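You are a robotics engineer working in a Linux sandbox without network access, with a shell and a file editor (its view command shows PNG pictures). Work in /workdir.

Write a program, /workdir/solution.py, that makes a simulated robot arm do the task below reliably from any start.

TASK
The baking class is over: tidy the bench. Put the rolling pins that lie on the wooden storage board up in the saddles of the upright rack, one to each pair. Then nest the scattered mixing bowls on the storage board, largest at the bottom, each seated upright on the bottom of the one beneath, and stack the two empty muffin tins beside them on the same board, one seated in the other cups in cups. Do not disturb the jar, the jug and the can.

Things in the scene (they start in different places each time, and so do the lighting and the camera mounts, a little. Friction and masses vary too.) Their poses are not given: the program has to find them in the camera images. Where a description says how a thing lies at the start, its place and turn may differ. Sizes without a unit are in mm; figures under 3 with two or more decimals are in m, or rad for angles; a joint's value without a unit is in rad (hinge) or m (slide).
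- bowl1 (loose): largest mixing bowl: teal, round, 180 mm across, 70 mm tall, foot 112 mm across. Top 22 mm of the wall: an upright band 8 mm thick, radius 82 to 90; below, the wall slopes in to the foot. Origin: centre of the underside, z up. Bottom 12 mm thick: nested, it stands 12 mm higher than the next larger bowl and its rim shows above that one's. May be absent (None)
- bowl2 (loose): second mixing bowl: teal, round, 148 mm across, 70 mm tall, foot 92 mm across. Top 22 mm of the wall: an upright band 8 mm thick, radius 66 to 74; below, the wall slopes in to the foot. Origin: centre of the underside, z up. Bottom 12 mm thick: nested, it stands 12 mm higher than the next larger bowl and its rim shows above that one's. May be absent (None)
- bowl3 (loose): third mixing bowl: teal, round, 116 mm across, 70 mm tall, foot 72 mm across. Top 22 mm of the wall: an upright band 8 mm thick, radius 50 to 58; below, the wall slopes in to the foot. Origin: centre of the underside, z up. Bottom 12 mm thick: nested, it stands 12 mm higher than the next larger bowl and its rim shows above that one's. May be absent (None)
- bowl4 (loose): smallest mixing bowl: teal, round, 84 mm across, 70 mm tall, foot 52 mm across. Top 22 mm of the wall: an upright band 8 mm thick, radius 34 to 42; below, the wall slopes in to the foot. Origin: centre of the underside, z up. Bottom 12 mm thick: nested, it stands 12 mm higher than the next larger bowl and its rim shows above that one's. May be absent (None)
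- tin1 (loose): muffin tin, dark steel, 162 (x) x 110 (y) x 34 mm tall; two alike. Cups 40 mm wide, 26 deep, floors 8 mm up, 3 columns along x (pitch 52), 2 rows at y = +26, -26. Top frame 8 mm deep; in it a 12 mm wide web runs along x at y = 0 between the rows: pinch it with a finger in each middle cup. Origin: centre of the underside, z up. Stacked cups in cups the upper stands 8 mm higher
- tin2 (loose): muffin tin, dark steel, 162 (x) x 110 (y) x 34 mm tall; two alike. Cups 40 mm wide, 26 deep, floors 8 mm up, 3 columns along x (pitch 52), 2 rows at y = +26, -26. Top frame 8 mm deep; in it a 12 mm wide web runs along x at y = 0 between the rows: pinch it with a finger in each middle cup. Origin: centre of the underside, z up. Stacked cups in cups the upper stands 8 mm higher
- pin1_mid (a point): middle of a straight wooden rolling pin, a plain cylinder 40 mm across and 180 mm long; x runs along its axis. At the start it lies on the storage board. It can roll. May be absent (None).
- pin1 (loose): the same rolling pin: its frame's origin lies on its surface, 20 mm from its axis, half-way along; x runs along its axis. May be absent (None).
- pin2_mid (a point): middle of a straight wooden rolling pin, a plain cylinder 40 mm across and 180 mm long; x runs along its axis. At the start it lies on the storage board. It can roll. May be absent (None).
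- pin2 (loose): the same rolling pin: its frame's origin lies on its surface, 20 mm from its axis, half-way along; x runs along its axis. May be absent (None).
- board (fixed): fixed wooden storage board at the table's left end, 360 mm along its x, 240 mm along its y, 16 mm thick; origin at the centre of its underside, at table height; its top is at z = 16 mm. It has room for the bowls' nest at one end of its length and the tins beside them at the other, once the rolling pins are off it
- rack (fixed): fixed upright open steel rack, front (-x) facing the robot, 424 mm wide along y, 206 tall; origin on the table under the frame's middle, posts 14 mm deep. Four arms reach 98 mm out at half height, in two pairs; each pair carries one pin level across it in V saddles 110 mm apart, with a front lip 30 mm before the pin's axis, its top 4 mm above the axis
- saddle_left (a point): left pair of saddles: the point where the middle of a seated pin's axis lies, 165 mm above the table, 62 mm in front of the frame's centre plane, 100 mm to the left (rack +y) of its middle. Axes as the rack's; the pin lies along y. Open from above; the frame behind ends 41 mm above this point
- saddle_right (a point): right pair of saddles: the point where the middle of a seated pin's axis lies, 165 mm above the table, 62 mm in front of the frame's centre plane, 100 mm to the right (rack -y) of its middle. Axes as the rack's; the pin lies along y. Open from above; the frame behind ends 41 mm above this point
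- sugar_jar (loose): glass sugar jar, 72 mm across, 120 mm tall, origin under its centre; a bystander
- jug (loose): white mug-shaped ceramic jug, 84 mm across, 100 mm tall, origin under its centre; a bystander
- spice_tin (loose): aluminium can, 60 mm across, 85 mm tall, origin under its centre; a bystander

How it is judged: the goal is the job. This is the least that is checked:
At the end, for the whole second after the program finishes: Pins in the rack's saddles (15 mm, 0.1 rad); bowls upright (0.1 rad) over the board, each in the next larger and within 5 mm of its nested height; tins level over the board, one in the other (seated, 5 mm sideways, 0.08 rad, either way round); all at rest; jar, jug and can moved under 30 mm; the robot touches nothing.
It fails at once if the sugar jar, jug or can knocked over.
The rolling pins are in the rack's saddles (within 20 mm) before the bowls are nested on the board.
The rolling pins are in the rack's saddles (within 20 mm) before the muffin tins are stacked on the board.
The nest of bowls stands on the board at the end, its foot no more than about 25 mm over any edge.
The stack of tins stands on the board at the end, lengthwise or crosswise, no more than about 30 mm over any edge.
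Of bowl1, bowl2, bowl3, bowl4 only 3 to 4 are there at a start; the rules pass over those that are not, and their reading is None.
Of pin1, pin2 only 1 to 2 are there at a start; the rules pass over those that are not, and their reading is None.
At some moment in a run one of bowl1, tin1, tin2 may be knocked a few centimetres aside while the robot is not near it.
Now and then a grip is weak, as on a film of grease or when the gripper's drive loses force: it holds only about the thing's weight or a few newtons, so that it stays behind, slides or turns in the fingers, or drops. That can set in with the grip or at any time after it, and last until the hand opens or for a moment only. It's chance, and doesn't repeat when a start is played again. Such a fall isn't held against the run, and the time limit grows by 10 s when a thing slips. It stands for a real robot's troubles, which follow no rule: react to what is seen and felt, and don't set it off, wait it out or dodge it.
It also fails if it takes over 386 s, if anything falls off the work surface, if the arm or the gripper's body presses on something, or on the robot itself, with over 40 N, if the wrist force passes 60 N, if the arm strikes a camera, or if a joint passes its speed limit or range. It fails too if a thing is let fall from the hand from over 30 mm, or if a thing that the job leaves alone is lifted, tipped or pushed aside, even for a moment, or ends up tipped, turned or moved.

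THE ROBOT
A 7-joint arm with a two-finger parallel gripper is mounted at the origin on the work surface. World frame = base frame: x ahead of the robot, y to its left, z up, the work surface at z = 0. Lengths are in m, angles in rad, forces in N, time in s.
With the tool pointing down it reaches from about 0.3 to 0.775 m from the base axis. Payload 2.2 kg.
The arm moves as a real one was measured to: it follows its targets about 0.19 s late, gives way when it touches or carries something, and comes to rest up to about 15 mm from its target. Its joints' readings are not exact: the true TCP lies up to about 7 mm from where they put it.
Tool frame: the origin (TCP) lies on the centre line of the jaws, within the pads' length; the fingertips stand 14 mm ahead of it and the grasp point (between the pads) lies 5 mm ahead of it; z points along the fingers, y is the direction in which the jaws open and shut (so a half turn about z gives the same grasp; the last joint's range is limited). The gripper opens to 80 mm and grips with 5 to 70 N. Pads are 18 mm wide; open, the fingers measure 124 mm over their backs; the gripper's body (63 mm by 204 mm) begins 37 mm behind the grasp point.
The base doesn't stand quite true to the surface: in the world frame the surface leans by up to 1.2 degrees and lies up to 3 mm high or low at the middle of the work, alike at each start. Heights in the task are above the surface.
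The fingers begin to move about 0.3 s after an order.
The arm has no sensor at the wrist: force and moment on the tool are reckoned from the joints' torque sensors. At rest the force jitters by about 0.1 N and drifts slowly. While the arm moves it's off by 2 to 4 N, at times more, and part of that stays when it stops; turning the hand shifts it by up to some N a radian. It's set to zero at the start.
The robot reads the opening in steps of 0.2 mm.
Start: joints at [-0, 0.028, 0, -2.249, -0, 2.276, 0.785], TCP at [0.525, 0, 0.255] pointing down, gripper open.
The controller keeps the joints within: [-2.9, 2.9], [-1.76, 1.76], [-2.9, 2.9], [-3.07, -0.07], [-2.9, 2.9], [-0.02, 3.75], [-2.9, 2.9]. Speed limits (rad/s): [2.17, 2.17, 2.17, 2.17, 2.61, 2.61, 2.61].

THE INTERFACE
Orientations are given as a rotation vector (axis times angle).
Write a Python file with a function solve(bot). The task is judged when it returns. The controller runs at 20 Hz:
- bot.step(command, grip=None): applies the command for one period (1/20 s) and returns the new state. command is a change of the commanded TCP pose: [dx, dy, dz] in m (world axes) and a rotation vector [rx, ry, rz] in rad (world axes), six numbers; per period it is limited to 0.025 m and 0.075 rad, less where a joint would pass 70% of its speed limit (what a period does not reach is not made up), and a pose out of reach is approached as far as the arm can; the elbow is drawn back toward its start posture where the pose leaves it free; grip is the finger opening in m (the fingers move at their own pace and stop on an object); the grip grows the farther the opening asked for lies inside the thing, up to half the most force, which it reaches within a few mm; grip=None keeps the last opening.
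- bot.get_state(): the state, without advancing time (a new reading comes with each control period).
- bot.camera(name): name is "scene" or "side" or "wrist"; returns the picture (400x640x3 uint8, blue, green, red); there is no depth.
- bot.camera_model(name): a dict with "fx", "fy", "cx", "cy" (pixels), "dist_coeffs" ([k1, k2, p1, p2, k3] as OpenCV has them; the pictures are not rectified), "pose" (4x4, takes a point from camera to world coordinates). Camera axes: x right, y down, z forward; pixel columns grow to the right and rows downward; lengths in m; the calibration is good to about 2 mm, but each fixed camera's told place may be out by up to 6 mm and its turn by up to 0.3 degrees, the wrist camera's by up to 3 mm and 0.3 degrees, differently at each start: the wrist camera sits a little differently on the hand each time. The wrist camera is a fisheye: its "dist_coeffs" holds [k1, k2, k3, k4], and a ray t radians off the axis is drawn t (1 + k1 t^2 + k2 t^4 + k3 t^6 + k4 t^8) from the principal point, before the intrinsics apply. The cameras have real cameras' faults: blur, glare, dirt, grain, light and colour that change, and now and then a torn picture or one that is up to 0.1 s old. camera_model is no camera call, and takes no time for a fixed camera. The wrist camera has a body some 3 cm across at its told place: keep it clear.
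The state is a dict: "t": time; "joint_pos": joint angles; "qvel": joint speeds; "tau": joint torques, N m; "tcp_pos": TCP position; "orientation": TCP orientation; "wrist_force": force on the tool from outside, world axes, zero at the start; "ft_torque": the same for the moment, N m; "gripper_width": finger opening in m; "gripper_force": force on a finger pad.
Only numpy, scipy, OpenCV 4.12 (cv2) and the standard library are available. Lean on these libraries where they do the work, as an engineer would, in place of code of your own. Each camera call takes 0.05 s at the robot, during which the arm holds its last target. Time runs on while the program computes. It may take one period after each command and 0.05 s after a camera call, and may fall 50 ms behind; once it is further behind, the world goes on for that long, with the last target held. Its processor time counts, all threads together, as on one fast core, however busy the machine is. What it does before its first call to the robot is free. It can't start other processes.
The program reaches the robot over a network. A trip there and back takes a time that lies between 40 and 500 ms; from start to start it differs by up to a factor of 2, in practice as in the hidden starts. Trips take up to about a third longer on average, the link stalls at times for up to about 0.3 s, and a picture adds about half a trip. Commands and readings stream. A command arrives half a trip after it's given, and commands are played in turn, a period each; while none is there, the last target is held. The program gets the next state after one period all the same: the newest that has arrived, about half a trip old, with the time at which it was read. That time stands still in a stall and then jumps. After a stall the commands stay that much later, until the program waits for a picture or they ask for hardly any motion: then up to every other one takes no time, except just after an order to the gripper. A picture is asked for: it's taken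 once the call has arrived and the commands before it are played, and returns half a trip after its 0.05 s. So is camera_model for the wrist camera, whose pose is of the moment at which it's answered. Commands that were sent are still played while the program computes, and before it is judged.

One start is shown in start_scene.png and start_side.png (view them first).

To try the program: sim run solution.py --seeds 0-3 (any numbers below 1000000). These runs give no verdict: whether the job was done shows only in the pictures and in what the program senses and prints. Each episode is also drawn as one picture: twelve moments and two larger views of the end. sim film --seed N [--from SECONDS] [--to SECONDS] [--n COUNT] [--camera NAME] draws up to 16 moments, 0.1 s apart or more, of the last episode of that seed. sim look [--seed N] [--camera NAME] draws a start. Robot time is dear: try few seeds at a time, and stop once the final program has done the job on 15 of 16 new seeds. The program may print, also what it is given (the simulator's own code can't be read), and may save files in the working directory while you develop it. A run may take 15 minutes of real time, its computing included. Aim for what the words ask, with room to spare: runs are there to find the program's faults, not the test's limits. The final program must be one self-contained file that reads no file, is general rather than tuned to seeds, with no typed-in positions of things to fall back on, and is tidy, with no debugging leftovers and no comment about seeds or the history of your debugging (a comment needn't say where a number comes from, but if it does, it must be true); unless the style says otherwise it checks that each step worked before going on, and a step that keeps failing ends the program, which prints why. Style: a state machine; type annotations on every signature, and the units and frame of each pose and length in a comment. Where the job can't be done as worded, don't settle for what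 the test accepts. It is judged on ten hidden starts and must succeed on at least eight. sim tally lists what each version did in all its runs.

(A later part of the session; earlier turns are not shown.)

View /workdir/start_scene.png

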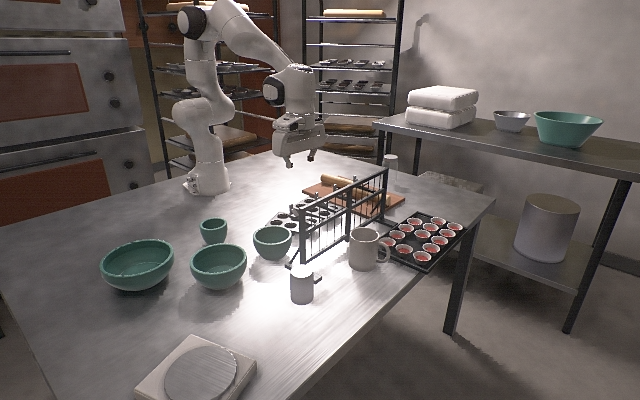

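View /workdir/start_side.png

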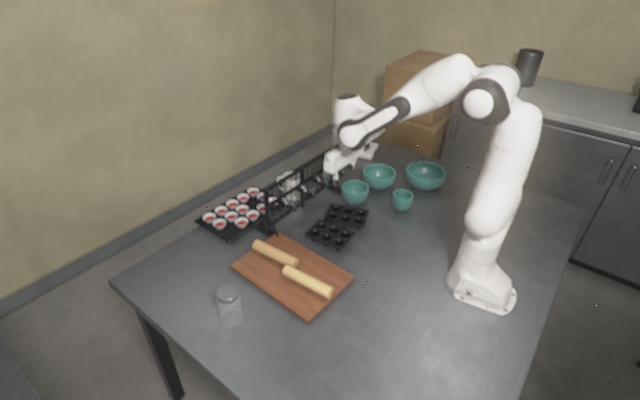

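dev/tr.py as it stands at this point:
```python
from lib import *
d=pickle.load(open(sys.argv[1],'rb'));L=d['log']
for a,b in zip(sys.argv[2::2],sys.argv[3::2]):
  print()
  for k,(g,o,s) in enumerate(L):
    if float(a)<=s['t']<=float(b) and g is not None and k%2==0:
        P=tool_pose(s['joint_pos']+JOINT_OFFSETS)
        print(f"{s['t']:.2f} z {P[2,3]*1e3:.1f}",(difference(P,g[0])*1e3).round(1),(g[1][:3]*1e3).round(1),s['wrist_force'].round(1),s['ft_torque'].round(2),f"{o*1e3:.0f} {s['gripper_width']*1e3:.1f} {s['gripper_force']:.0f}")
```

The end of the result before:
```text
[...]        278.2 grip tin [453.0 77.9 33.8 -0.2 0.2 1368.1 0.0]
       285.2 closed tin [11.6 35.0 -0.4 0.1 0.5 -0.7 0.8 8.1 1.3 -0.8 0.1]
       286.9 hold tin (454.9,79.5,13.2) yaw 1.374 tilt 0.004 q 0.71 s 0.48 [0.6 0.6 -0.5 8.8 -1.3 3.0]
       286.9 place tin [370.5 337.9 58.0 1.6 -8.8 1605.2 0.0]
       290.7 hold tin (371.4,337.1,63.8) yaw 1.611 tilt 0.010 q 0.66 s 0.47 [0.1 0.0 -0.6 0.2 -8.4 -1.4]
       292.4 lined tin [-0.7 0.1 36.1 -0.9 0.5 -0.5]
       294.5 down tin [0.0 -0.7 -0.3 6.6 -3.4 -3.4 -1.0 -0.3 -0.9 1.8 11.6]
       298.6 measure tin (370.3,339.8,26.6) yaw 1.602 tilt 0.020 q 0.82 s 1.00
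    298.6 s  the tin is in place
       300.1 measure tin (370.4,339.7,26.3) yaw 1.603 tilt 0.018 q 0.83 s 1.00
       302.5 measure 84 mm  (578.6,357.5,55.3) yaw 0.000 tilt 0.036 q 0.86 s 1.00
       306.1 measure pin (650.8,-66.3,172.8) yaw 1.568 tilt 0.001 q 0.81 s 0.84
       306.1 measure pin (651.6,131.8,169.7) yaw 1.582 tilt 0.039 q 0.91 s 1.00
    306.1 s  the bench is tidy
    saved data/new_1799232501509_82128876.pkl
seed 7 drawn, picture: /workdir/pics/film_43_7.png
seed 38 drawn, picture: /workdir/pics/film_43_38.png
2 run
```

View /workdir/pics/film_43_38.png

```bash
cd /workdir; sim film --seed 38 --from 182 --to 198 --n 12 --camera side; export OMP_NUM_THREADS=1; python3 dev/tr.py data/r_38.pkl 41 45 195 199 203 215 | cut -c1-170
```

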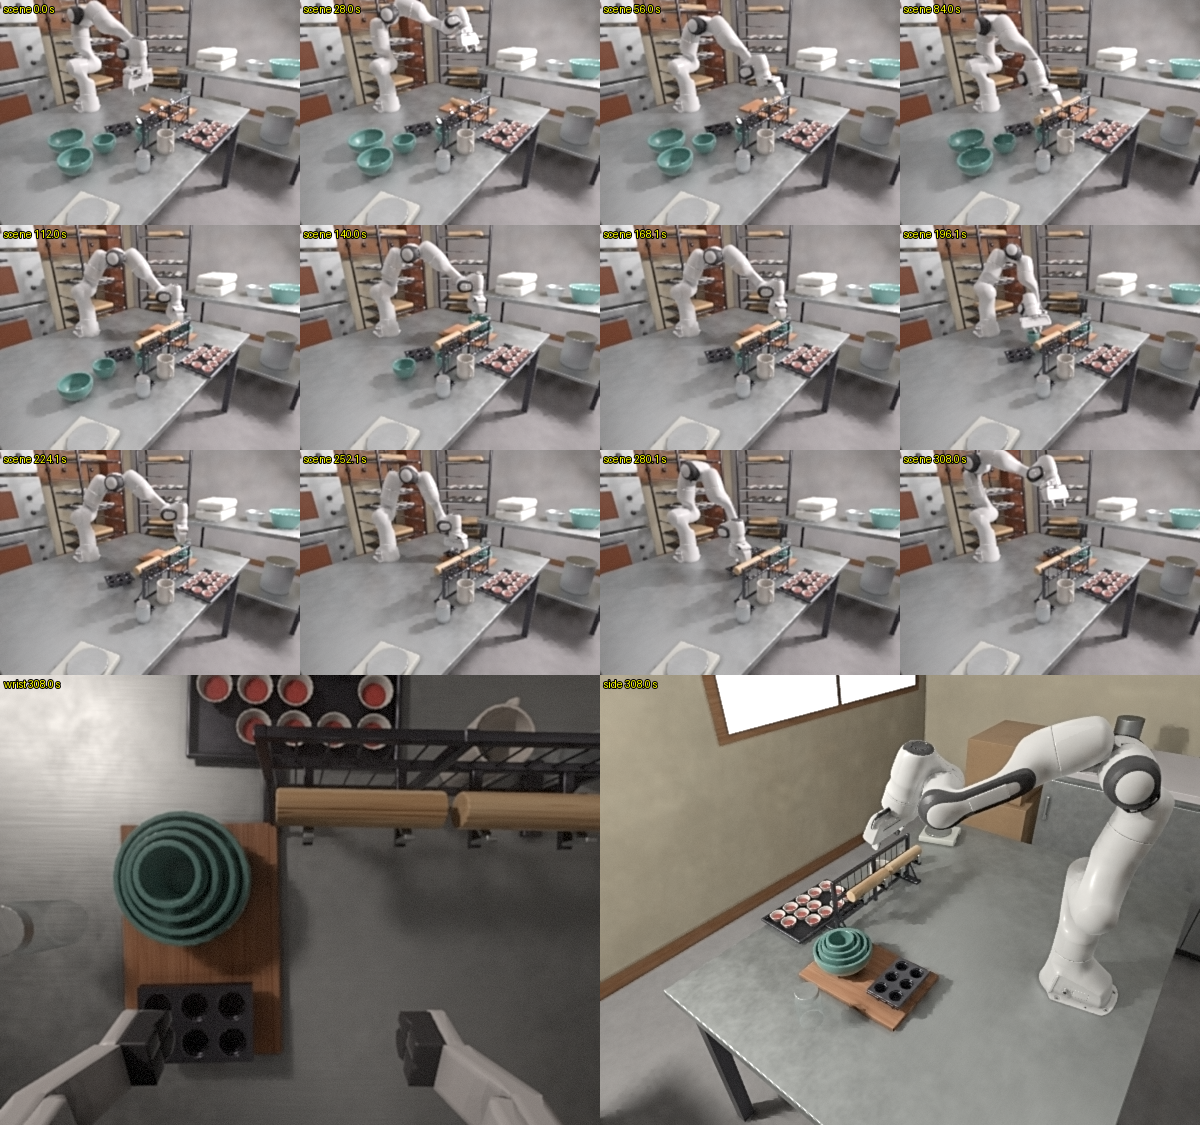

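```text
picture: /workdir/pics/part_0_38.png

41.08 z 41.7 [-0.2 -0.4  0.6  1.4  1.5  3.4] [1.9 1.5 1.4] [-0.3  1.9  0.4] [ 0.18 -0.04  0.34] 0 64.3 0
41.18 z 41.7 [-0.2 -0.4  0.6  1.3  1.5  3.5] [1.9 1.5 1.4] [-0.1  1.9  0.4] [ 0.19 -0.07  0.35] 0 55.9 0
41.28 z 41.7 [-0.2 -0.4  0.6  1.3  1.4  3.6] [1.9 1.5 1.4] [-0.   1.9  0.3] [ 0.18 -0.06  0.35] 0 46.2 0
41.38 z 41.7 [-0.2 -0.4  0.6  1.2  1.4  3.7] [1.9 1.5 1.4] [-0.3  1.4  0.3] [0.12 0.01 0.3 ] 0 39.1 35
41.48 z 41.7 [-0.2 -0.4  0.6  1.2  1.3  3.9] [1.9 1.5 1.4] [-0.4  1.3  0.1] [0.11 0.05 0.27] 0 39.1 35
41.58 z 41.7 [-0.2 -0.4  0.6  1.1  1.3  3.9] [1.9 1.5 1.4] [-0.   1.6 -0.1] [ 0.15 -0.01  0.26] 0 39.5 5
41.68 z 41.7 [-0.2 -0.4  0.6  1.1  1.2  3.9] [1.9 1.5 1.4] [-0.2  1.5  0. ] [ 0.13 -0.    0.21] 0 39.5 5
41.78 z 41.7 [-0.2 -0.4  0.6  1.1  1.2  3.9] [1.9 1.5 1.4] [-0.2  1.4 -0. ] [0.13 0.03 0.22] 0 39.5 5
41.88 z 41.7 [-0.2 -0.4  0.6  1.   1.2  3.9] [1.9 1.5 1.4] [-0.2  1.5  0. ] [0.15 0.03 0.24] 0 39.5 5
41.98 z 41.7 [-0.2 -0.4  0.6  1.   1.1  4. ] [1.9 1.5 1.4] [-0.2  1.4 -0.1] [0.15 0.03 0.24] 0 39.5 5
42.08 z 41.7 [-0.2 -0.4  0.6  0.9  1.1  4. ] [1.9 1.5 1.4] [-0.1  1.4 -0. ] [0.15 0.02 0.25] 0 39.5 5
42.18 z 41.7 [-0.2 -0.4  0.6  0.9  1.1  4. ] [1.9 1.5 1.4] [-0.1  1.6 -0. ] [0.16 0.03 0.26] 0 39.5 5
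42.27 z 41.7 [-0.2 -0.4  0.6  0.9  1.   4. ] [1.9 1.5 1.4] [-0.2  1.4  0.1] [0.14 0.02 0.23] 0 39.5 5
42.38 z 41.7 [-0.2 -0.4  0.6  0.8  1.   4.1] [1.9 1.5 1.4] [-0.2  1.5  0.1] [0.15 0.04 0.24] 0 39.5 5
42.48 z 41.7 [-0.2 -0.4  0.6  0.8  1.   4.1] [1.9 1.5 1.4] [-0.2  1.4  0.1] [0.14 0.04 0.22] 0 39.5 5
42.58 z 41.7 [-0.2 -0.4  0.6  0.8  1.   4.1] [1.9 1.5 1.4] [-0.3  1.5  0.1] [0.14 0.03 0.22] 0 39.5 5
42.68 z 41.7 [-0.2 -0.4  0.6  0.7  0.9  4.1] [1.9 1.5 1.4] [-0.2  1.4  0. ] [0.13 0.03 0.24] 0 39.5 5
42.77 z 41.7 [-0.2 -0.4  0.6  0.7  0.9  4.2] [1.9 1.5 1.4] [-0.3  1.5  0.1] [0.15 0.05 0.25] 0 39.5 5
42.88 z 41.7 [-0.2 -0.4  0.6  0.7  0.9  4.2] [1.9 1.5 1.4] [-0.2  1.5  0.1] [0.16 0.04 0.23] 0 39.5 5
42.98 z 41.7 [-0.2 -0.4  0.6  0.6  0.9  4.2] [1.9 1.5 1.4] [-0.3  1.5  0. ] [0.14 0.08 0.23] 0 39.5 5
43.08 z 41.7 [-0.2 -0.4  0.6  0.6  0.8  4.2] [1.9 1.5 1.4] [-0.3  1.4  0.2] [0.13 0.05 0.22] 0 39.5 5
43.17 z 41.7 [-0.2 -0.4 -0.6  0.6  0.8  4.2] [1.9 1.5 1.4] [-0.3  1.5 -0. ] [0.13 0.07 0.23] 0 39.5 5
43.27 z 41.7 [-0.2 -0.4 -5.4  0.6  0.8  4.3] [1.9 1.5 1.4] [-0.4  1.4  0.1] [0.14 0.08 0.23] 0 39.5 5
43.38 z 41.7 [ -0.2  -0.4 -11.4   0.5   0.8   4.3] [1.9 1.5 1.4] [-0.4  1.4  0.1] [0.14 0.08 0.22] 0 39.5 5
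43.48 z 41.7 [ -0.2  -0.4 -16.1   0.5   0.7   4.3] [1.9 1.5 1.4] [-0.4  1.4 -0.4] [0.14 0.09 0.23] 0 39.5 5
43.58 z 42.0 [ -0.   -0.3 -17.1   0.8   0.2   4.3] [1.9 1.5 1.4] [-0.6  1.1 -1.1] [0.09 0.15 0.24] 0 39.5 5
43.67 z 43.6 [  0.7   0.1 -15.5   2.6  -2.2   4.5] [1.9 1.5 1.4] [-0.7  1.8 -1.4] [0.19 0.22 0.35] 0 39.5 5
43.78 z 47.5 [  1.7   0.9 -11.5   4.2  -4.4   4.8] [1.9 1.5 1.4] [-0.9  1.8 -1.9] [0.18 0.17 0.31] 0 39.1 35
43.88 z 51.4 [ 2.2  1.5 -7.7  4.7 -5.1  5. ] [1.9 1.5 1.4] [-0.7  1.6 -1.2] [0.12 0.11 0.26] 0 39.1 35
43.98 z 54.1 [ 2.4  1.7 -5.   5.3 -6.   5.1] [1.9 1.5 1.4] [ 0.5  3.1 -1. ] [ 0.36 -0.12  0.64] 0 39.1 35
44.08 z 55.1 [ 2.4  1.7 -3.9  5.7 -6.6  5.2] [1.9 1.5 1.4] [ 0.9  2.2 -0.9] [ 0.21 -0.23  0.48] 0 39.1 35
44.18 z 55.2 [ 2.3  1.6 -3.8  5.7 -6.7  5.2] [1.9 1.5 1.4] [ 1.3  1.8 -0.5] [ 0.1  -0.41  0.42] 0 39.1 35

195.06 z 97.1 [ -0.9  -4.    9.5   2.6 -24.5   7.5] [-0.9  3.5  1.3] [-0.5  2.6 -1.4] [0.49 1.1  0.51] 0 9.6 39
195.15 z 97.2 [ -1.   -3.9   9.6   3.  -24.4   7.6] [-0.9  3.5  1.3] [-0.7  2.6 -0.8] [0.44 1.   0.5 ] 0 9.6 39
195.25 z 95.3 [ -1.3  -3.6   7.7   4.  -15.1   7.6] [-0.9  3.5  1.3] [-0.6  1.3 -1.5] [0.53 1.15 0.26] 0 9.6 39
195.36 z 91.5 [-1.  -1.7  3.9  5.4 -0.3  9.3] [-0.9  3.5  1.3] [-0.4  0.8 -1.4] [0.53 1.07 0.1 ] 0 9.6 39
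195.44 z 89.6 [-0.4 -0.4  2.   4.3  3.2  9.7] [-0.9  3.5  1.3] [ 0.2  1.2 -1.8] [0.58 1.12 0.25] 0 9.6 39
195.55 z 88.3 [-0.1  0.2  0.7  1.7  3.3  8.4] [-0.9  3.5  1.3] [-0.6  1.6 -0.6] [0.41 0.87 0.25] 0 9.6 39
195.64 z 87.9 [-0.1  0.1  0.3  0.1  2.6  6.3] [-0.9  3.5  1.3] [-0.9  1.5 -0.8] [0.44 0.94 0.2 ] 0 9.6 39
195.74 z 87.9 [-0.  -0.1  0.2 -0.4  1.6  3.7] [-0.9  3.5  1.3] [-0.7  1.4 -0.8] [0.46 0.93 0.22] 0 9.6 39
195.85 z 88.1 [ 0.2 -0.1  2.5  0.   0.5  1.1] [-0.7  3.4  1.6] [-1.   1.4 -1.1] [0.47 0.99 0.19] 0 9.6 39
195.96 z 88.3 [ 0.8  0.3  4.7  1.  -0.3  0.2] [-0.7  3.4  1.6] [-0.   1.7 -1.1] [0.49 1.02 0.36] 0 9.6 39
196.06 z 88.4 [ 1.4  0.7  6.8  1.9 -1.1  0.2] [-0.7  3.4  1.6] [-0.1  2.3 -0.9] [0.41 0.98 0.51] 0 9.6 39
196.16 z 88.1 [ 2.6  2.   8.5  2.5 -3.6  4.3] [-0.7  3.4  1.6] [-0.3  2.6 -0.6] [0.44 0.9  0.5 ] 0 9.6 39
196.26 z 86.6 [ 3.   2.5  9.   2.7 -4.2  6.2] [-0.7  3.4  1.6] [-0.2  2.4 -1.5] [0.55 1.11 0.47] 0 9.6 39
196.35 z 84.6 [ 3.   2.3  9.   2.  -4.1  6.4] [-0.7  3.4  1.6] [ 1.   2.5 -1.2] [0.49 1.08 0.68] 0 9.6 39
196.46 z 82.2 [ 2.9  2.1  8.6  0.9 -3.8  6.2] [-0.7  3.4  1.6] [ 0.7  1.9 -0.9] [0.44 0.96 0.53] 0 9.6 39
196.54 z 80.4 [ 2.8  2.   8.8  0.4 -3.6  6.1] [-0.7  3.4  1.6] [-0.4  1.8 -1.5] [0.52 1.08 0.35] 0 9.6 39
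196.66 z 77.9 [ 2.8  2.   8.3  0.3 -3.3  6.1] [-0.7  3.4  1.6] [-0.4  1.  -1.5] [0.53 1.1  0.16] 0 9.6 39
196.76 z 75.8 [ 2.7  2.   8.2  0.4 -2.9  6. ] [-0.7  3.4  1.6] [-0.2  2.  -1.1] [0.47 0.99 0.39] 0 9.6 39
196.86 z 73.7 [ 2.7  2.1  7.   0.6 -2.4  5.9] [-0.7  3.4  1.6] [ 0.7  0.8 -0.9] [0.47 0.97 0.28] 0 9.6 39
196.96 z 71.5 [ 2.7  2.1  4.9  0.8 -1.7  5.7] [-0.7  3.4  1.6] [ 1.1  0.8 -1.1] [0.48 1.01 0.32] 0 9.6 39
197.06 z 71.1 [ 3.6  2.4  4.5  2.  -4.7  6.2] [-0.7  3.4  1.6] [-1.2  1.1  3.1] [0.25 0.87 0.11] 0 9.6 39
197.16 z 71.1 [ 3.9  2.4 -0.   3.7 -5.8  6.4] [-0.7  3.4  1.6] [-1.9  1.3  3.4] [0.25 0.93 0.1 ] 0 9.6 39
197.26 z 71.1 [ 4.   2.1  0.1  4.6 -6.9  6.5] [-0.7  3.4  1.6] [-1.7  1.5  3.3] [0.22 0.82 0.16] 0 9.6 39
197.36 z 71.2 [ 4.   2.   0.1  4.8 -8.4  7. ] [-0.7  3.4  1.6] [-2.1  1.4  2.4] [0.29 0.89 0.05] 40 9.6 39
197.46 z 72.2 [  4.2   1.4   1.1   1.4 -12.1   7.9] [-0.7  3.4  1.6] [-0.4  1.8 -2. ] [0.59 1.23 0.36] 40 9.6 39
197.62 z 73.0 [  3.7   1.8   1.9  -2.3 -17.4  10.7] [-0.7  3.4  1.6] [-0.7  2.  -1.1] [0.48 1.03 0.34] 40 9.6 39
197.72 z 72.9 [  3.5   2.1   1.9  -3.2 -18.7  11.7] [-0.7  3.4  1.6] [-0.5  2.1 -1.2] [0.48 1.04 0.41] 40 9.6 39
197.82 z 72.9 [  3.5   2.    1.8  -3.6 -19.2  12. ] [-0.7  3.4  1.6] [-0.5  2.3 -1.2] [0.48 1.02 0.44] 40 9.6 39
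197.92 z 73.2 [  3.7   1.8   2.1  -4.4 -20.6  12.3] [-0.7  3.4  1.6] [-0.3  2.6 -1. ] [0.46 1.07 0.55] 40 15.8 0
198.02 z 73.6 [  4.1   1.7   2.6  -4.4 -21.6  12.7] [-0.7  3.4  1.6] [-0.8  2.3 -0.6] [0.43 1.02 0.4 ] 40 25.2 0
198.12 z 73.9 [  4.3   1.7   2.8  -3.8 -21.7  12.8] [-0.7  3.4  1.6] [-0.5  2.  -0.9] [0.46 1.07 0.37] 40 35.3 0
198.22 z 74.0 [  4.4   1.7   2.9  -3.3 -21.6  13. ] [-0.7  3.4  1.6] [-0.4  2.1 -0.6] [0.43 1.01 0.42] 40 39.5 0
198.32 z 74.0 [  4.3   1.8   2.9  -3.  -21.5  13.1] [-0.7  3.4  1.6] [-0.2  1.9 -0.3] [0.38 0.94 0.39] 40 40.0 0
198.42 z 74.0 [  4.3   1.8   2.9  -2.9 -21.5  13.2] [-0.7  3.4  1.6] [-0.3  2.1 -0.3] [0.39 0.94 0.4 ] 40 40.0 0
198.52 z 74.0 [  4.4   1.7   2.6  -2.8 -21.5  13.4] [-0.7  3.4  1.6] [-0.   2.3 -0.3] [0.4  0.98 0.49] 40 40.0 0
198.62 z 73.9 [  6.6   0.5  -0.5  -2.8 -21.5  13.5] [-0.7  3.4  1.6] [-0.1  2.2 -0.5] [0.41 1.   0.44] 40 40.0 0
198.72 z 73.9 [ 11.   -1.8  -6.3  -2.7 -21.6  13.6] [-0.7  3.4  1.6] [ 0.   2.  -0.4] [0.41 0.97 0.44] 40 40.0 0
198.82 z 73.9 [ 15.4  -4.5 -12.5  -2.6 -20.6  13. ] [-0.7  3.4  1.6] [-0.6  1.7 -0.4] [0.4  0.91 0.28] 40 40.0 0
198.92 z 74.3 [ 19.   -8.6 -18.2  -6.  -12.7   8.7] [-0.7  3.4  1.6] [ 0.1  2.5 -1.2] [0.48 1.11 0.56] 40 40.0 0

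203.51 z 252.0 [  0.5  -1.    2.  -12.9 -53.   11.2] [-2.   3.2  3.3] [ 0.6 -0.4 -0.1] [-0.07 -0.01  0.15] 30 80.0 0
203.60 z 252.0 [  3.1  -2.5   2.9 -13.7 -52.4  12.8] [-2.   3.2  3.3] [ 0.7 -0.4 -0.1] [-0.08 -0.02  0.16] 30 80.0 0
203.69 z 252.0 [ 11.3  -7.2   8.  -16.2 -50.6  17.7] [-2.   3.2  3.3] [ 0.6 -0.3 -0.1] [-0.07 -0.02  0.15] 30 80.0 0
203.81 z 252.0 [ 23.7 -14.2  20.6 -19.9 -48.   25. ] [-2.   3.2  3.3] [ 0.6 -0.3 -0.2] [-0.07  0.02  0.11] 30 80.0 0
203.90 z 252.4 [ 33.4 -19.4  41.7 -21.8 -46.6  29.6] [-2.   3.2  3.3] [ 1.2 -0.5  0.9] [-0.19  0.02  0.17] 30 80.0 0
204.01 z 250.6 [ 34.  -19.7  65.6 -21.7 -43.8  30.7] [-2.   3.2  3.3] [ 1.4 -0.   1. ] [-0.04 -0.06  0.07] 30 77.8 0
204.11 z 243.8 [ 27.4 -15.4  86.3 -20.5 -42.8  28.4] [-2.   3.2  3.3] [ 0.7 -0.6 -0.1] [-0.04 -0.08  0.06] 30 69.2 0
204.20 z 232.6 [ 18.   -8.9 100.  -12.9 -47.   24.4] [-2.   3.2  3.3] [ 1.1 -1.   1.5] [-0.25  0.    0.32] 30 60.1 0
204.31 z 211.5 [  7.7  -3.2  96.  -16.  -58.   22.1] [-2.   3.2  3.3] [0.3 0.7 1.7] [-0.03  0.15  0.1 ] 30 49.4 0
204.40 z 188.6 [  1.   -1.9  80.6 -32.6 -66.9  20.5] [-2.   3.2  3.3] [ 0.4 -0.1  0.8] [-0.06  0.08  0.18] 30 40.2 0
204.51 z 158.8 [ -4.8  -3.6  52.3 -57.4 -69.6  18.5] [-2.   3.2  3.3] [0.6 0.1 0.8] [-0.15  0.16  0.2 ] 30 31.6 0
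204.60 z 135.7 [ -7.8  -6.4  29.2 -71.9 -63.1  14.3] [-2.   3.2  3.3] [ 0.1 -0.3 -1. ] [-0.06  0.1   0.19] 30 30.2 0
204.71 z 117.0 [ -9.2  -9.6  10.4 -72.2 -52.4   8.9] [-2.   3.2  3.3] [-0.1 -0.7 -1.4] [-0.12  0.17  0.14] 30 30.1 0
204.78 z 110.8 [ -8.6 -10.6   4.3 -61.4 -48.9   3.8] [-2.   3.2  3.3] [-0.1 -0.6  0.5] [-0.27  0.37  0.06] 30 30.1 0
204.90 z 108.9 [ -6.   -9.1   2.4 -38.3 -51.5  -4.1] [-2.   3.2  3.3] [ 0.6  0.4 -1. ] [ 0.17 -0.06 -0.04] 30 30.1 0
205.01 z 109.4 [ -4.7  -6.2   2.9 -24.2 -55.5  -3. ] [-2.   3.2  3.3] [ 1.5 -0.5 -0.3] [-0.06 -0.17  0.33] 30 30.1 0
205.11 z 109.7 [ -4.2  -4.3   3.1 -19.4 -57.4   4.6] [-2.   3.2  3.3] [ 1.  -0.4 -0.7] [-0.01 -0.12  0.21] 30 30.1 0
205.19 z 110.0 [ -3.7  -3.2   3.4 -18.1 -58.8  10.3] [-2.   3.2  3.3] [0.9 1.8 0.4] [ 0.22  0.03 -0.12] 30 30.1 0
205.31 z 110.4 [ -3.   -2.    3.8 -18.3 -60.5  14. ] [-2.   3.2  3.3] [-0.  -0.4  0.3] [-0.12  0.18  0.06] 30 30.1 0
205.41 z 110.7 [ -2.5  -1.    4.1 -18.8 -61.6  15.5] [-2.   3.2  3.3] [ 0.1 -0.6  0. ] [-0.13  0.11  0.11] 30 30.1 0
205.51 z 110.8 [ -2.3  -0.3   4.2 -19.5 -62.3  16.4] [-2.   3.2  3.3] [-0.7 -0.5  0.4] [-0.19  0.3  -0.02] 30 30.1 0
205.60 z 110.7 [ -2.5   0.1   4.1 -20.3 -62.5  16.9] [-2.   3.2  3.3] [-0.5 -0.5  0.3] [-0.14  0.25  0.02] 30 30.1 0
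205.70 z 110.5 [ -2.7   0.5   4.  -21.1 -62.5  17.5] [-2.   3.2  3.3] [ 0.2 -0.2 -0.5] [-0.    0.02  0.07] 30 30.1 0
205.80 z 110.4 [ -2.9   0.6   5.9 -21.6 -62.4  17.7] [-0.5  2.6  0.8] [ 0.4 -0.5 -0.4] [-0.08  0.02  0.14] 30 30.1 0
205.91 z 110.5 [ -2.9   0.6   6.9 -21.7 -62.3  17.8] [ 0.3  2.5 -0.4] [ 0.1 -0.7 -0.5] [-0.08  0.05  0.12] 30 30.1 0
206.00 z 110.5 [ -2.9   0.6   6.9 -21.4 -62.   17.7] [ 0.3  2.5 -0.4] [ 0.1 -1.  -0.1] [-0.14 -0.01  0.12] 30 30.1 0
206.11 z 109.4 [ -2.8  -0.1   5.9 -21.2 -54.5  14.5] [ 0.3  2.5 -0.4] [ 0.1 -0.3  0.3] [-0.08  0.04  0.11] 30 30.1 0
206.21 z 106.3 [ -1.8  -1.5   2.8 -17.7 -41.3   7.3] [ 0.3  2.5 -0.4] [ 0.3  0.6 -0.2] [0.   0.1  0.01] 30 30.1 0
206.31 z 105.1 [  0.1  -4.1   1.5 -12.5 -33.    1.6] [ 0.3  2.5 -0.4] [ 0.8  1.1 -0.8] [ 0.22 -0.13 -0.1 ] 30 30.1 0
206.41 z 105.0 [  1.3  -5.2   1.5  -6.1 -27.3  -1.5] [ 0.3  2.5 -0.4] [ 1.1 -1.3 -0.5] [-0.17 -0.16  0.27] 30 30.1 0
206.51 z 105.0 [  1.3  -4.6   1.5  -1.  -22.   -2.4] [ 0.3  2.5 -0.4] [ 1.4 -0.7 -0.6] [-0.08 -0.23  0.26] 30 30.1 0
206.60 z 105.1 [  1.   -3.5   1.5   1.7 -17.7  -2.3] [ 0.3  2.5 -0.4] [ 1.8 -0.4 -0.5] [-0.06 -0.31  0.32] 30 30.1 0
206.69 z 105.1 [  0.8  -2.5   1.6   2.8 -14.1  -2. ] [ 0.3  2.5 -0.4] [ 1.6 -0.4  0.2] [-0.15 -0.17  0.29] 30 30.1 0
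206.69 z 105.1 [  0.8  -2.5   1.6   2.8 -14.1  -2. ] [ 0.3  2.5 -0.4] [ 1.6 -0.4  0.2] [-0.15 -0.17  0.29] 30 30.1 0
206.69 z 105.1 [  0.8  -2.5   1.6   2.8 -14.1  -2. ] [ 0.3  2.5 -0.4] [ 1.6 -0.4  0.2] [-0.15 -0.17  0.29] 30 30.1 0
207.01 z 105.6 [ 1.2 -1.5  2.   4.9 -6.5 -2.4] [ 0.3  2.5 -0.4] [ 1.  -0.5  0.7] [-0.23 -0.01  0.19] 30 30.1 0
207.11 z 105.7 [ 1.3 -1.3  2.2  8.  -6.1 -3. ] [ 0.3  2.5 -0.4] [ 1.1 -0.5 -0.1] [-0.13 -0.15  0.21] 30 30.1 0
207.20 z 105.8 [ 1.5 -1.2  3.3  8.6 -6.  -2.8] [-0.5  3.4 -0.9] [ 1.5 -0.6 -0.2] [-0.15 -0.24  0.31] 30 30.1 0
207.31 z 106.0 [ 1.9 -1.1  5.5  6.  -6.3 -2.2] [-1.4  4.1 -2.2] [ 1.  -0.6  0. ] [-0.16 -0.1   0.22] 30 30.1 0
207.41 z 106.2 [ 2.4 -1.   5.7  3.8 -6.5 -1.8] [-1.4  4.1 -2.2] [ 1.6 -0.1  0.1] [-0.12 -0.19  0.24] 30 30.1 0
207.50 z 106.4 [ 2.9 -0.9  5.9  2.7 -6.6 -1.7] [-1.4  4.1 -2.2] [ 1.  -0.3 -0.3] [-0.08 -0.17  0.19] 30 30.1 0
207.61 z 106.6 [ 3.2 -1.   6.   1.9 -6.5 -1.7] [-1.4  4.1 -2.2] [ 1.1 -0.3 -0.2] [-0.11 -0.14  0.2 ] 30 30.1 0
207.70 z 106.5 [ 3.3 -1.1  6.   1.5 -6.4 -1.9] [-1.4  4.1 -2.2] [ 1.2 -0.8 -0.2] [-0.1  -0.21  0.22] 30 30.1 0
207.81 z 104.8 [ 2.9 -0.5  5.3 -1.7 -5.7 -0.2] [-1.6  2.9 -4.3] [1.2 0.3 0.5] [-0.02 -0.12  0.05] 30 30.1 0
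207.91 z 102.2 [ 2.   0.   4.7 -6.4 -3.   2.5] [-3.5  3.4 -7.6] [0.8 0.4 0.4] [-0.07 -0.01  0.12] 30 30.1 0
208.01 z 100.8 [  2.   -0.9   3.3 -14.2  -1.8   3.8] [-3.5  3.4 -7.6] [ 0.5  0.5 -0.3] [ 0.05 -0.08  0.02] 30 30.1 0
208.11 z 100.2 [  2.5  -1.8   2.7 -21.1  -1.7   4.4] [-3.5  3.4 -7.6] [1.  0.4 0.3] [-0.01 -0.07  0.06] 30 30.1 0
208.21 z 99.9 [  2.8  -2.1   2.3 -25.3  -1.7   4.8] [-3.5  3.4 -7.6] [1.  0.2 0.3] [-0.02 -0.08  0.1 ] 30 30.1 0
208.31 z 99.5 [  2.9  -2.1   1.9 -26.9  -1.6   5.1] [-3.5  3.4 -7.6] [1.5 0.5 0.7] [-0.01 -0.12  0.08] 30 30.1 0
208.41 z 97.3 [  2.2  -1.3  -0.2 -26.4  -1.    7. ] [-3.5  3.4 -7.6] [1.1 0.2 0.4] [ 0.01 -0.1   0.08] 30 30.1 0
208.50 z 94.3 [  0.6  -0.4  -3.2 -26.8   1.9  10. ] [-3.5  3.4 -7.6] [0.6 0.5 0.6] [-0.03  0.05  0.04] 30 30.1 0
208.61 z 92.1 [ -0.1  -0.8  -5.4 -26.9   3.7   9.6] [-3.5  3.4 -7.6] [0.4 0.1 0.6] [-0.11  0.08  0.09] 30 30.1 0
208.71 z 90.9 [  0.   -1.7  -6.6 -30.4   4.1   9.6] [-3.5  3.4 -7.6] [-0.   0.3  0.4] [-0.04  0.12 -0.06] 30 30.1 0
208.81 z 89.9 [  0.2  -2.5  -7.7 -35.8   4.5   9.9] [-3.5  3.4 -7.6] [ 0.4 -0.6  0.3] [-0.14  0.01  0.16] 30 30.1 0
208.89 z 89.2 [  0.4  -2.8  -8.4 -39.4   4.9  10.1] [-3.5  3.4 -7.6] [ 0.3 -0.3  0.3] [-0.09  0.05  0.09] 30 30.1 0
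209.00 z 88.5 [  0.5  -2.9  -9.  -41.8   5.3  10.3] [-3.5  3.4 -7.6] [1.2 0.3 0.1] [ 0.02 -0.12  0.12] 30 30.1 0
209.11 z 88.1 [  0.7  -2.7  -9.5 -42.2   5.8  10.3] [-3.5  3.4 -7.6] [1.  0.3 0.1] [ 0.03 -0.09  0.09] 30 30.1 0
209.20 z 87.8 [  0.9  -2.7  -8.8 -41.9   6.1  10.3] [ 1.3  4.1 -6.5] [0.5 0.1 0.4] [-0.03  0.01  0.07] 30 30.1 0
209.31 z 87.5 [  1.1  -2.7  -7.  -41.4   6.6  10.2] [ 0.8  5.7 -0.7] [1.  0.2 0.4] [-0.01 -0.06  0.12] 30 30.1 0
209.41 z 87.3 [  1.3  -2.7  -7.2 -40.8   7.1  10.1] [ 0.8  5.7 -0.7] [0.5 0.1 0.4] [-0.04  0.01  0.07] 30 30.1 0
209.50 z 87.2 [  1.4  -2.6  -7.4 -40.3   7.5  10.1] [ 0.8  5.7 -0.7] [ 0.2 -0.1  0.9] [-0.13  0.15  0.03] 30 30.1 0
209.61 z 87.0 [  1.6  -2.4  -7.6 -39.5   7.9  10. ] [ 0.8  5.7 -0.7] [-0.2  0.2  0.4] [-0.03  0.12 -0.05] 30 30.1 0
209.70 z 86.8 [  1.6  -2.3  -7.8 -38.5   8.1   9.7] [ 0.8  5.7 -0.7] [-0.7  0.1  0.3] [-0.07  0.2  -0.08] 30 30.1 0
209.81 z 87.4 [  1.9  -1.4  -7.2 -30.6   7.4   7.1] [ 0.8  5.7 -0.7] [-0.1  0.2 -0.7] [ 0.09 -0.04 -0.05] 30 30.1 0
209.91 z 89.2 [  2.2  -0.6  -5.4 -18.8   5.8   2.2] [ 0.8  5.7 -0.7] [ 0.2 -0.5 -0.3] [-0.04 -0.06  0.11] 30 30.1 0
210.01 z 90.9 [ 2.3 -0.1 -3.6 -8.3  4.5 -2.8] [ 0.8  5.7 -0.7] [ 0.3 -0.5 -0.3] [-0.07 -0.08  0.11] 30 30.1 0
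210.11 z 92.0 [ 2.2  0.2 -2.6 -1.2  4.1 -5.9] [ 0.8  5.7 -0.7] [ 0.4  0.7 -0.8] [ 0.16 -0.16 -0.06] 30 30.1 0
210.21 z 92.4 [ 1.9  0.6 -2.2  3.   4.  -7.3] [ 0.8  5.7 -0.7] [-0.4 -0.3 -0.3] [-0.04  0.04 -0.01] 30 30.1 0
210.30 z 92.3 [ 1.8  0.9 -2.2  5.   4.2 -7.5] [ 0.8  5.7 -0.7] [ 0.3 -0.3 -0.4] [-0.08 -0.07  0.09] 30 30.1 0
210.40 z 92.1 [ 1.7  1.  -0.9  5.6  4.2 -5.4] [ 1.   5.1 -0.7] [ 0.6 -0.3 -0.4] [-0.06 -0.14  0.14] 30 30.1 0
210.51 z 91.9 [ 1.7  0.8  1.9  5.6  4.  -2. ] [ 1.   5.1 -0.7] [ 0.8  0.  -0. ] [-0.07 -0.1   0.11] 30 30.1 0
210.61 z 91.8 [ 1.8  0.5  4.8  5.6  3.8 -0.2] [ 1.   5.1 -0.7] [ 0.7 -0.1  0.2] [-0.11 -0.04  0.1 ] 30 30.1 0
210.70 z 91.8 [1.8 0.4 7.8 5.6 3.6 0.5] [ 1.   5.1 -0.7] [ 0.9 -0.2 -0. ] [-0.08 -0.11  0.14] 30 30.1 0
210.81 z 91.8 [ 1.8  0.3 10.8  5.8  3.5  0.7] [ 1.   5.1 -0.7] [ 0.8 -0.   0. ] [-0.08 -0.08  0.12] 30 30.1 0
210.90 z 91.8 [ 1.8  0.4 13.8  6.1  3.4  0.8] [ 1.   5.1 -0.7] [1.2 0.1 0.3] [-0.06 -0.13  0.12] 30 30.1 0
211.01 z 91.5 [ 1.7  0.9 14.1  7.3  3.2  1.4] [ 1.   5.1 -0.7] [2.  0.8 0.2] [ 0.05 -0.27  0.13] 30 30.1 0
211.11 z 90.6 [ 1.6  1.4 13.2  7.2  2.7  2.7] [ 1.   5.1 -0.7] [1.9 0.1 0.2] [-0.05 -0.26  0.25] 30 30.1 0
211.21 z 88.7 [ 1.3  1.5 11.3  5.6  2.   2.1] [ 1.   5.1 -0.7] [ 1.5 -0.2  0.7] [-0.17 -0.09  0.21] 30 30.1 0
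211.31 z 86.0 [ 0.8  1.6  8.6  4.6  1.8 -2.3] [ 1.   5.1 -0.7] [1.6 0.1 0.8] [-0.13 -0.13  0.21] 30 30.1 0
211.40 z 83.1 [ 0.2  1.7  5.7  4.   2.  -4.2] [ 1.   5.1 -0.7] [1.2 0.2 0.7] [-0.14 -0.03  0.15] 30 30.1 0
211.50 z 80.0 [-0.1  1.7  2.6  3.   2.6 -4.7] [ 1.   5.1 -0.7] [ 0.4 -0.3 -0.5] [-0.07 -0.08  0.12] 30 30.1 0
211.61 z 77.6 [-0.   1.5  0.2  0.9  3.8 -4.5] [ 1.   5.1 -0.7] [-0.1  0.3  0. ] [-0.04  0.07 -0.03] 30 30.1 0
211.70 z 76.8 [ 0.3  1.5 -0.6  0.9  4.4 -5. ] [ 1.   5.1 -0.7] [ 0.8 -0.1 -0.4] [-0.06 -0.13  0.13] 30 30.1 0
211.80 z 76.6 [ 0.6  1.6 -0.8  2.2  4.6 -5.9] [ 1.   5.1 -0.7] [ 0.5 -0.1 -0. ] [-0.07 -0.07  0.09] 30 30.1 0
211.91 z 76.5 [ 0.8  1.7 -0.9  3.9  4.6 -6.9] [ 0.7  4.6 -0.5] [ 0.4 -0.1  0.3] [-0.12  0.    0.08] 30 30.1 0
212.01 z 76.4 [ 0.9  1.7 -1.   5.3  4.7 -7.7] [0.3 3.7 0.1] [ 0.3 -0.   0.3] [-0.12  0.06  0.05] 30 30.1 0
212.10 z 76.3 [ 0.9  1.8 -1.1  6.5  4.8 -8.3] [0.3 3.7 0.1] [ 0.3 -0.2  0.3] [-0.15  0.02  0.1 ] 30 30.1 0
212.21 z 76.1 [ 0.9  1.9 -1.3  7.9  5.  -9. ] [0.3 3.7 0.1] [-0.2  0.   0.6] [-0.15  0.16 -0.03] 30 30.1 0
212.30 z 76.0 [ 0.9  2.  -1.4  9.   5.1 -9.6] [0.3 3.7 0.1] [-0.2 -0.3  0.5] [-0.17  0.12  0.04] 30 30.1 0
212.41 z 75.9 [ 0.9  2.  -1.5  9.9  5.  -9.2] [0.3 3.7 0.1] [-0.3 -0.2  0.9] [-0.23  0.24 -0.  ] 30 30.1 0
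212.49 z 76.0 [ 1.5  1.4 -1.4  8.2  2.6 -3.1] [0.3 3.7 0.1] [0.6 0.5 0.4] [-0.03 -0.01  0.  ] 30 30.1 0
212.61 z 75.9 [ 1.7 -0.  -1.5  5.5 -0.4  3.3] [0.3 3.7 0.1] [1.4 0.6 0.6] [-0.04 -0.11  0.08] 30 30.1 0
212.71 z 75.6 [ 1.5 -0.8 -1.8  4.6 -0.8  6.1] [0.3 3.7 0.1] [ 1.3  0.7 -0.3] [ 0.06 -0.21  0.08] 30 30.1 0
212.80 z 75.5 [ 1.4 -1.  -1.9  4.4 -1.   7.3] [0.3 3.7 0.1] [0.9 0.5 0.4] [-0.04 -0.04  0.06] 30 30.1 0
212.91 z 75.6 [ 1.4 -0.8 -1.8  4.4 -1.1  8. ] [-0.5  4.1  1.2] [0.7 0.1 0.4] [-0.12  0.01  0.08] 30 30.1 0
213.00 z 75.6 [ 1.4 -0.7 -1.8  4.5 -1.1  8.3] [-0.9  4.4  1.8] [0.4 0.2 0.2] [-0.06  0.02  0.03] 30 30.1 0
213.11 z 75.6 [ 1.4 -0.6 -1.8  4.7 -1.1  8.4] [-0.9  4.4  1.8] [ 0.4  0.4 -0. ] [ 0.   -0.02 -0.  ] 30 30.1 0
213.18 z 75.6 [ 1.4 -0.6 -1.8  4.8 -1.1  8.4] [-0.9  4.4  1.8] [ 0.4  0.6 -0.2] [ 0.06 -0.03 -0.04] 30 30.1 0
213.30 z 75.6 [ 1.4 -0.6 -1.8  5.  -1.   8.5] [-0.9  4.4  1.8] [0.3 0.5 0. ] [ 0.01 -0.02 -0.01] 30 30.1 0
213.40 z 75.7 [ 1.5 -0.5 -1.7  4.4 -1.2  7.2] [-0.9  4.4  1.8] [0.4 0.1 0.5] [-0.12  0.07  0.05] 30 30.1 0
213.50 z 76.3 [ 1.8 -0.1 -1.1  2.6 -2.6  3.9] [-1.8  4.8  2.8] [ 0.9 -0.2 -0.2] [-0.07 -0.11  0.12] 30 30.1 0
213.59 z 77.0 [ 1.9  0.5 -0.4  2.1 -4.   1.8] [-2.3  4.9  3.3] [ 0.8 -0.2 -0.7] [ 0.01 -0.18  0.13] 30 30.1 0
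213.71 z 77.5 [ 1.8  1.   0.1  2.4 -4.8  0.7] [-2.3  4.9  3.3] [ 0.5 -0.6 -0.5] [-0.1  -0.13  0.2 ] 30 30.1 0
213.81 z 77.6 [ 1.7  1.   0.2  2.7 -4.8  0.3] [-2.3  4.9  3.3] [ 0.8 -0.9 -0.6] [-0.12 -0.2   0.27] 30 30.1 0
213.90 z 77.6 [ 1.6  0.9  0.2  2.7 -4.6  0.1] [-2.3  4.9  3.3] [ 0.6 -0.8  0. ] [-0.19 -0.05  0.19] 30 30.1 0
214.01 z 77.7 [ 1.6  0.8  0.3  1.8 -4.7 -0.7] [-2.3  4.9  3.3] [ 0.7 -0.1  0. ] [-0.06 -0.04  0.08] 30 30.1 0
214.11 z 78.0 [ 1.4  0.9  0.6 -0.6 -5.3 -3.3] [-2.3  5.   3.3] [0.3 0.4 0.9] [-0.12  0.14 -0.  ] 0 30.1 0
214.20 z 78.5 [ 1.   1.3  1.1 -1.5 -6.  -4.9] [-2.3  5.   3.3] [ 0.5 -0.1 -0.6] [ 0.01 -0.12  0.09] 0 30.1 0
214.31 z 78.8 [ 0.6  1.6  1.4 -1.3 -6.4 -5.7] [-2.3  5.   3.3] [ 0.7  0.6 -0.8] [ 0.13 -0.2   0.02] 0 30.1 0
214.40 z 79.0 [ 0.5  1.6  1.6 -1.1 -6.5 -6. ] [-2.3  5.   3.3] [ 0.4  0.4 -1. ] [ 0.11 -0.15  0.01] 0 30.1 0
214.51 z 79.1 [ 0.5  1.5  1.7 -1.  -6.5 -6.2] [-2.3  5.   3.3] [ 0.4  0.3 -0.7] [ 0.07 -0.12  0.02] 0 30.1 0
214.61 z 79.0 [ 0.5  1.4  1.6 -1.  -6.4 -6.3] [-2.3  5.   3.3] [ 0.4  0.  -0.7] [ 0.03 -0.1   0.06] 0 30.1 0
214.70 z 79.0 [ 0.5  1.4  1.6 -1.  -6.3 -6.3] [-2.3  5.   3.3] [ 0.6  0.  -0.8] [ 0.05 -0.16  0.08] 0 30.1 0
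214.81 z 79.0 [ 0.5  1.4  1.6 -0.9 -6.1 -6.4] [-2.3  5.   3.3] [ 0.5  0.4 -1. ] [ 0.15 -0.16 -0.  ] 0 29.6 0
214.90 z 79.0 [ 0.5  1.5  1.6 -0.9 -6.  -6.4] [-2.3  5.   3.3] [ 0.3  0.3 -1. ] [ 0.14 -0.17 -0.01] 0 23.0 0
215.00 z 79.0 [ 0.4  1.5  1.6 -0.8 -5.9 -6.3] [-2.3  5.   3.3] [ 0.2  0.4 -1. ] [ 0.13 -0.15 -0.02] 0 13.4 0
```

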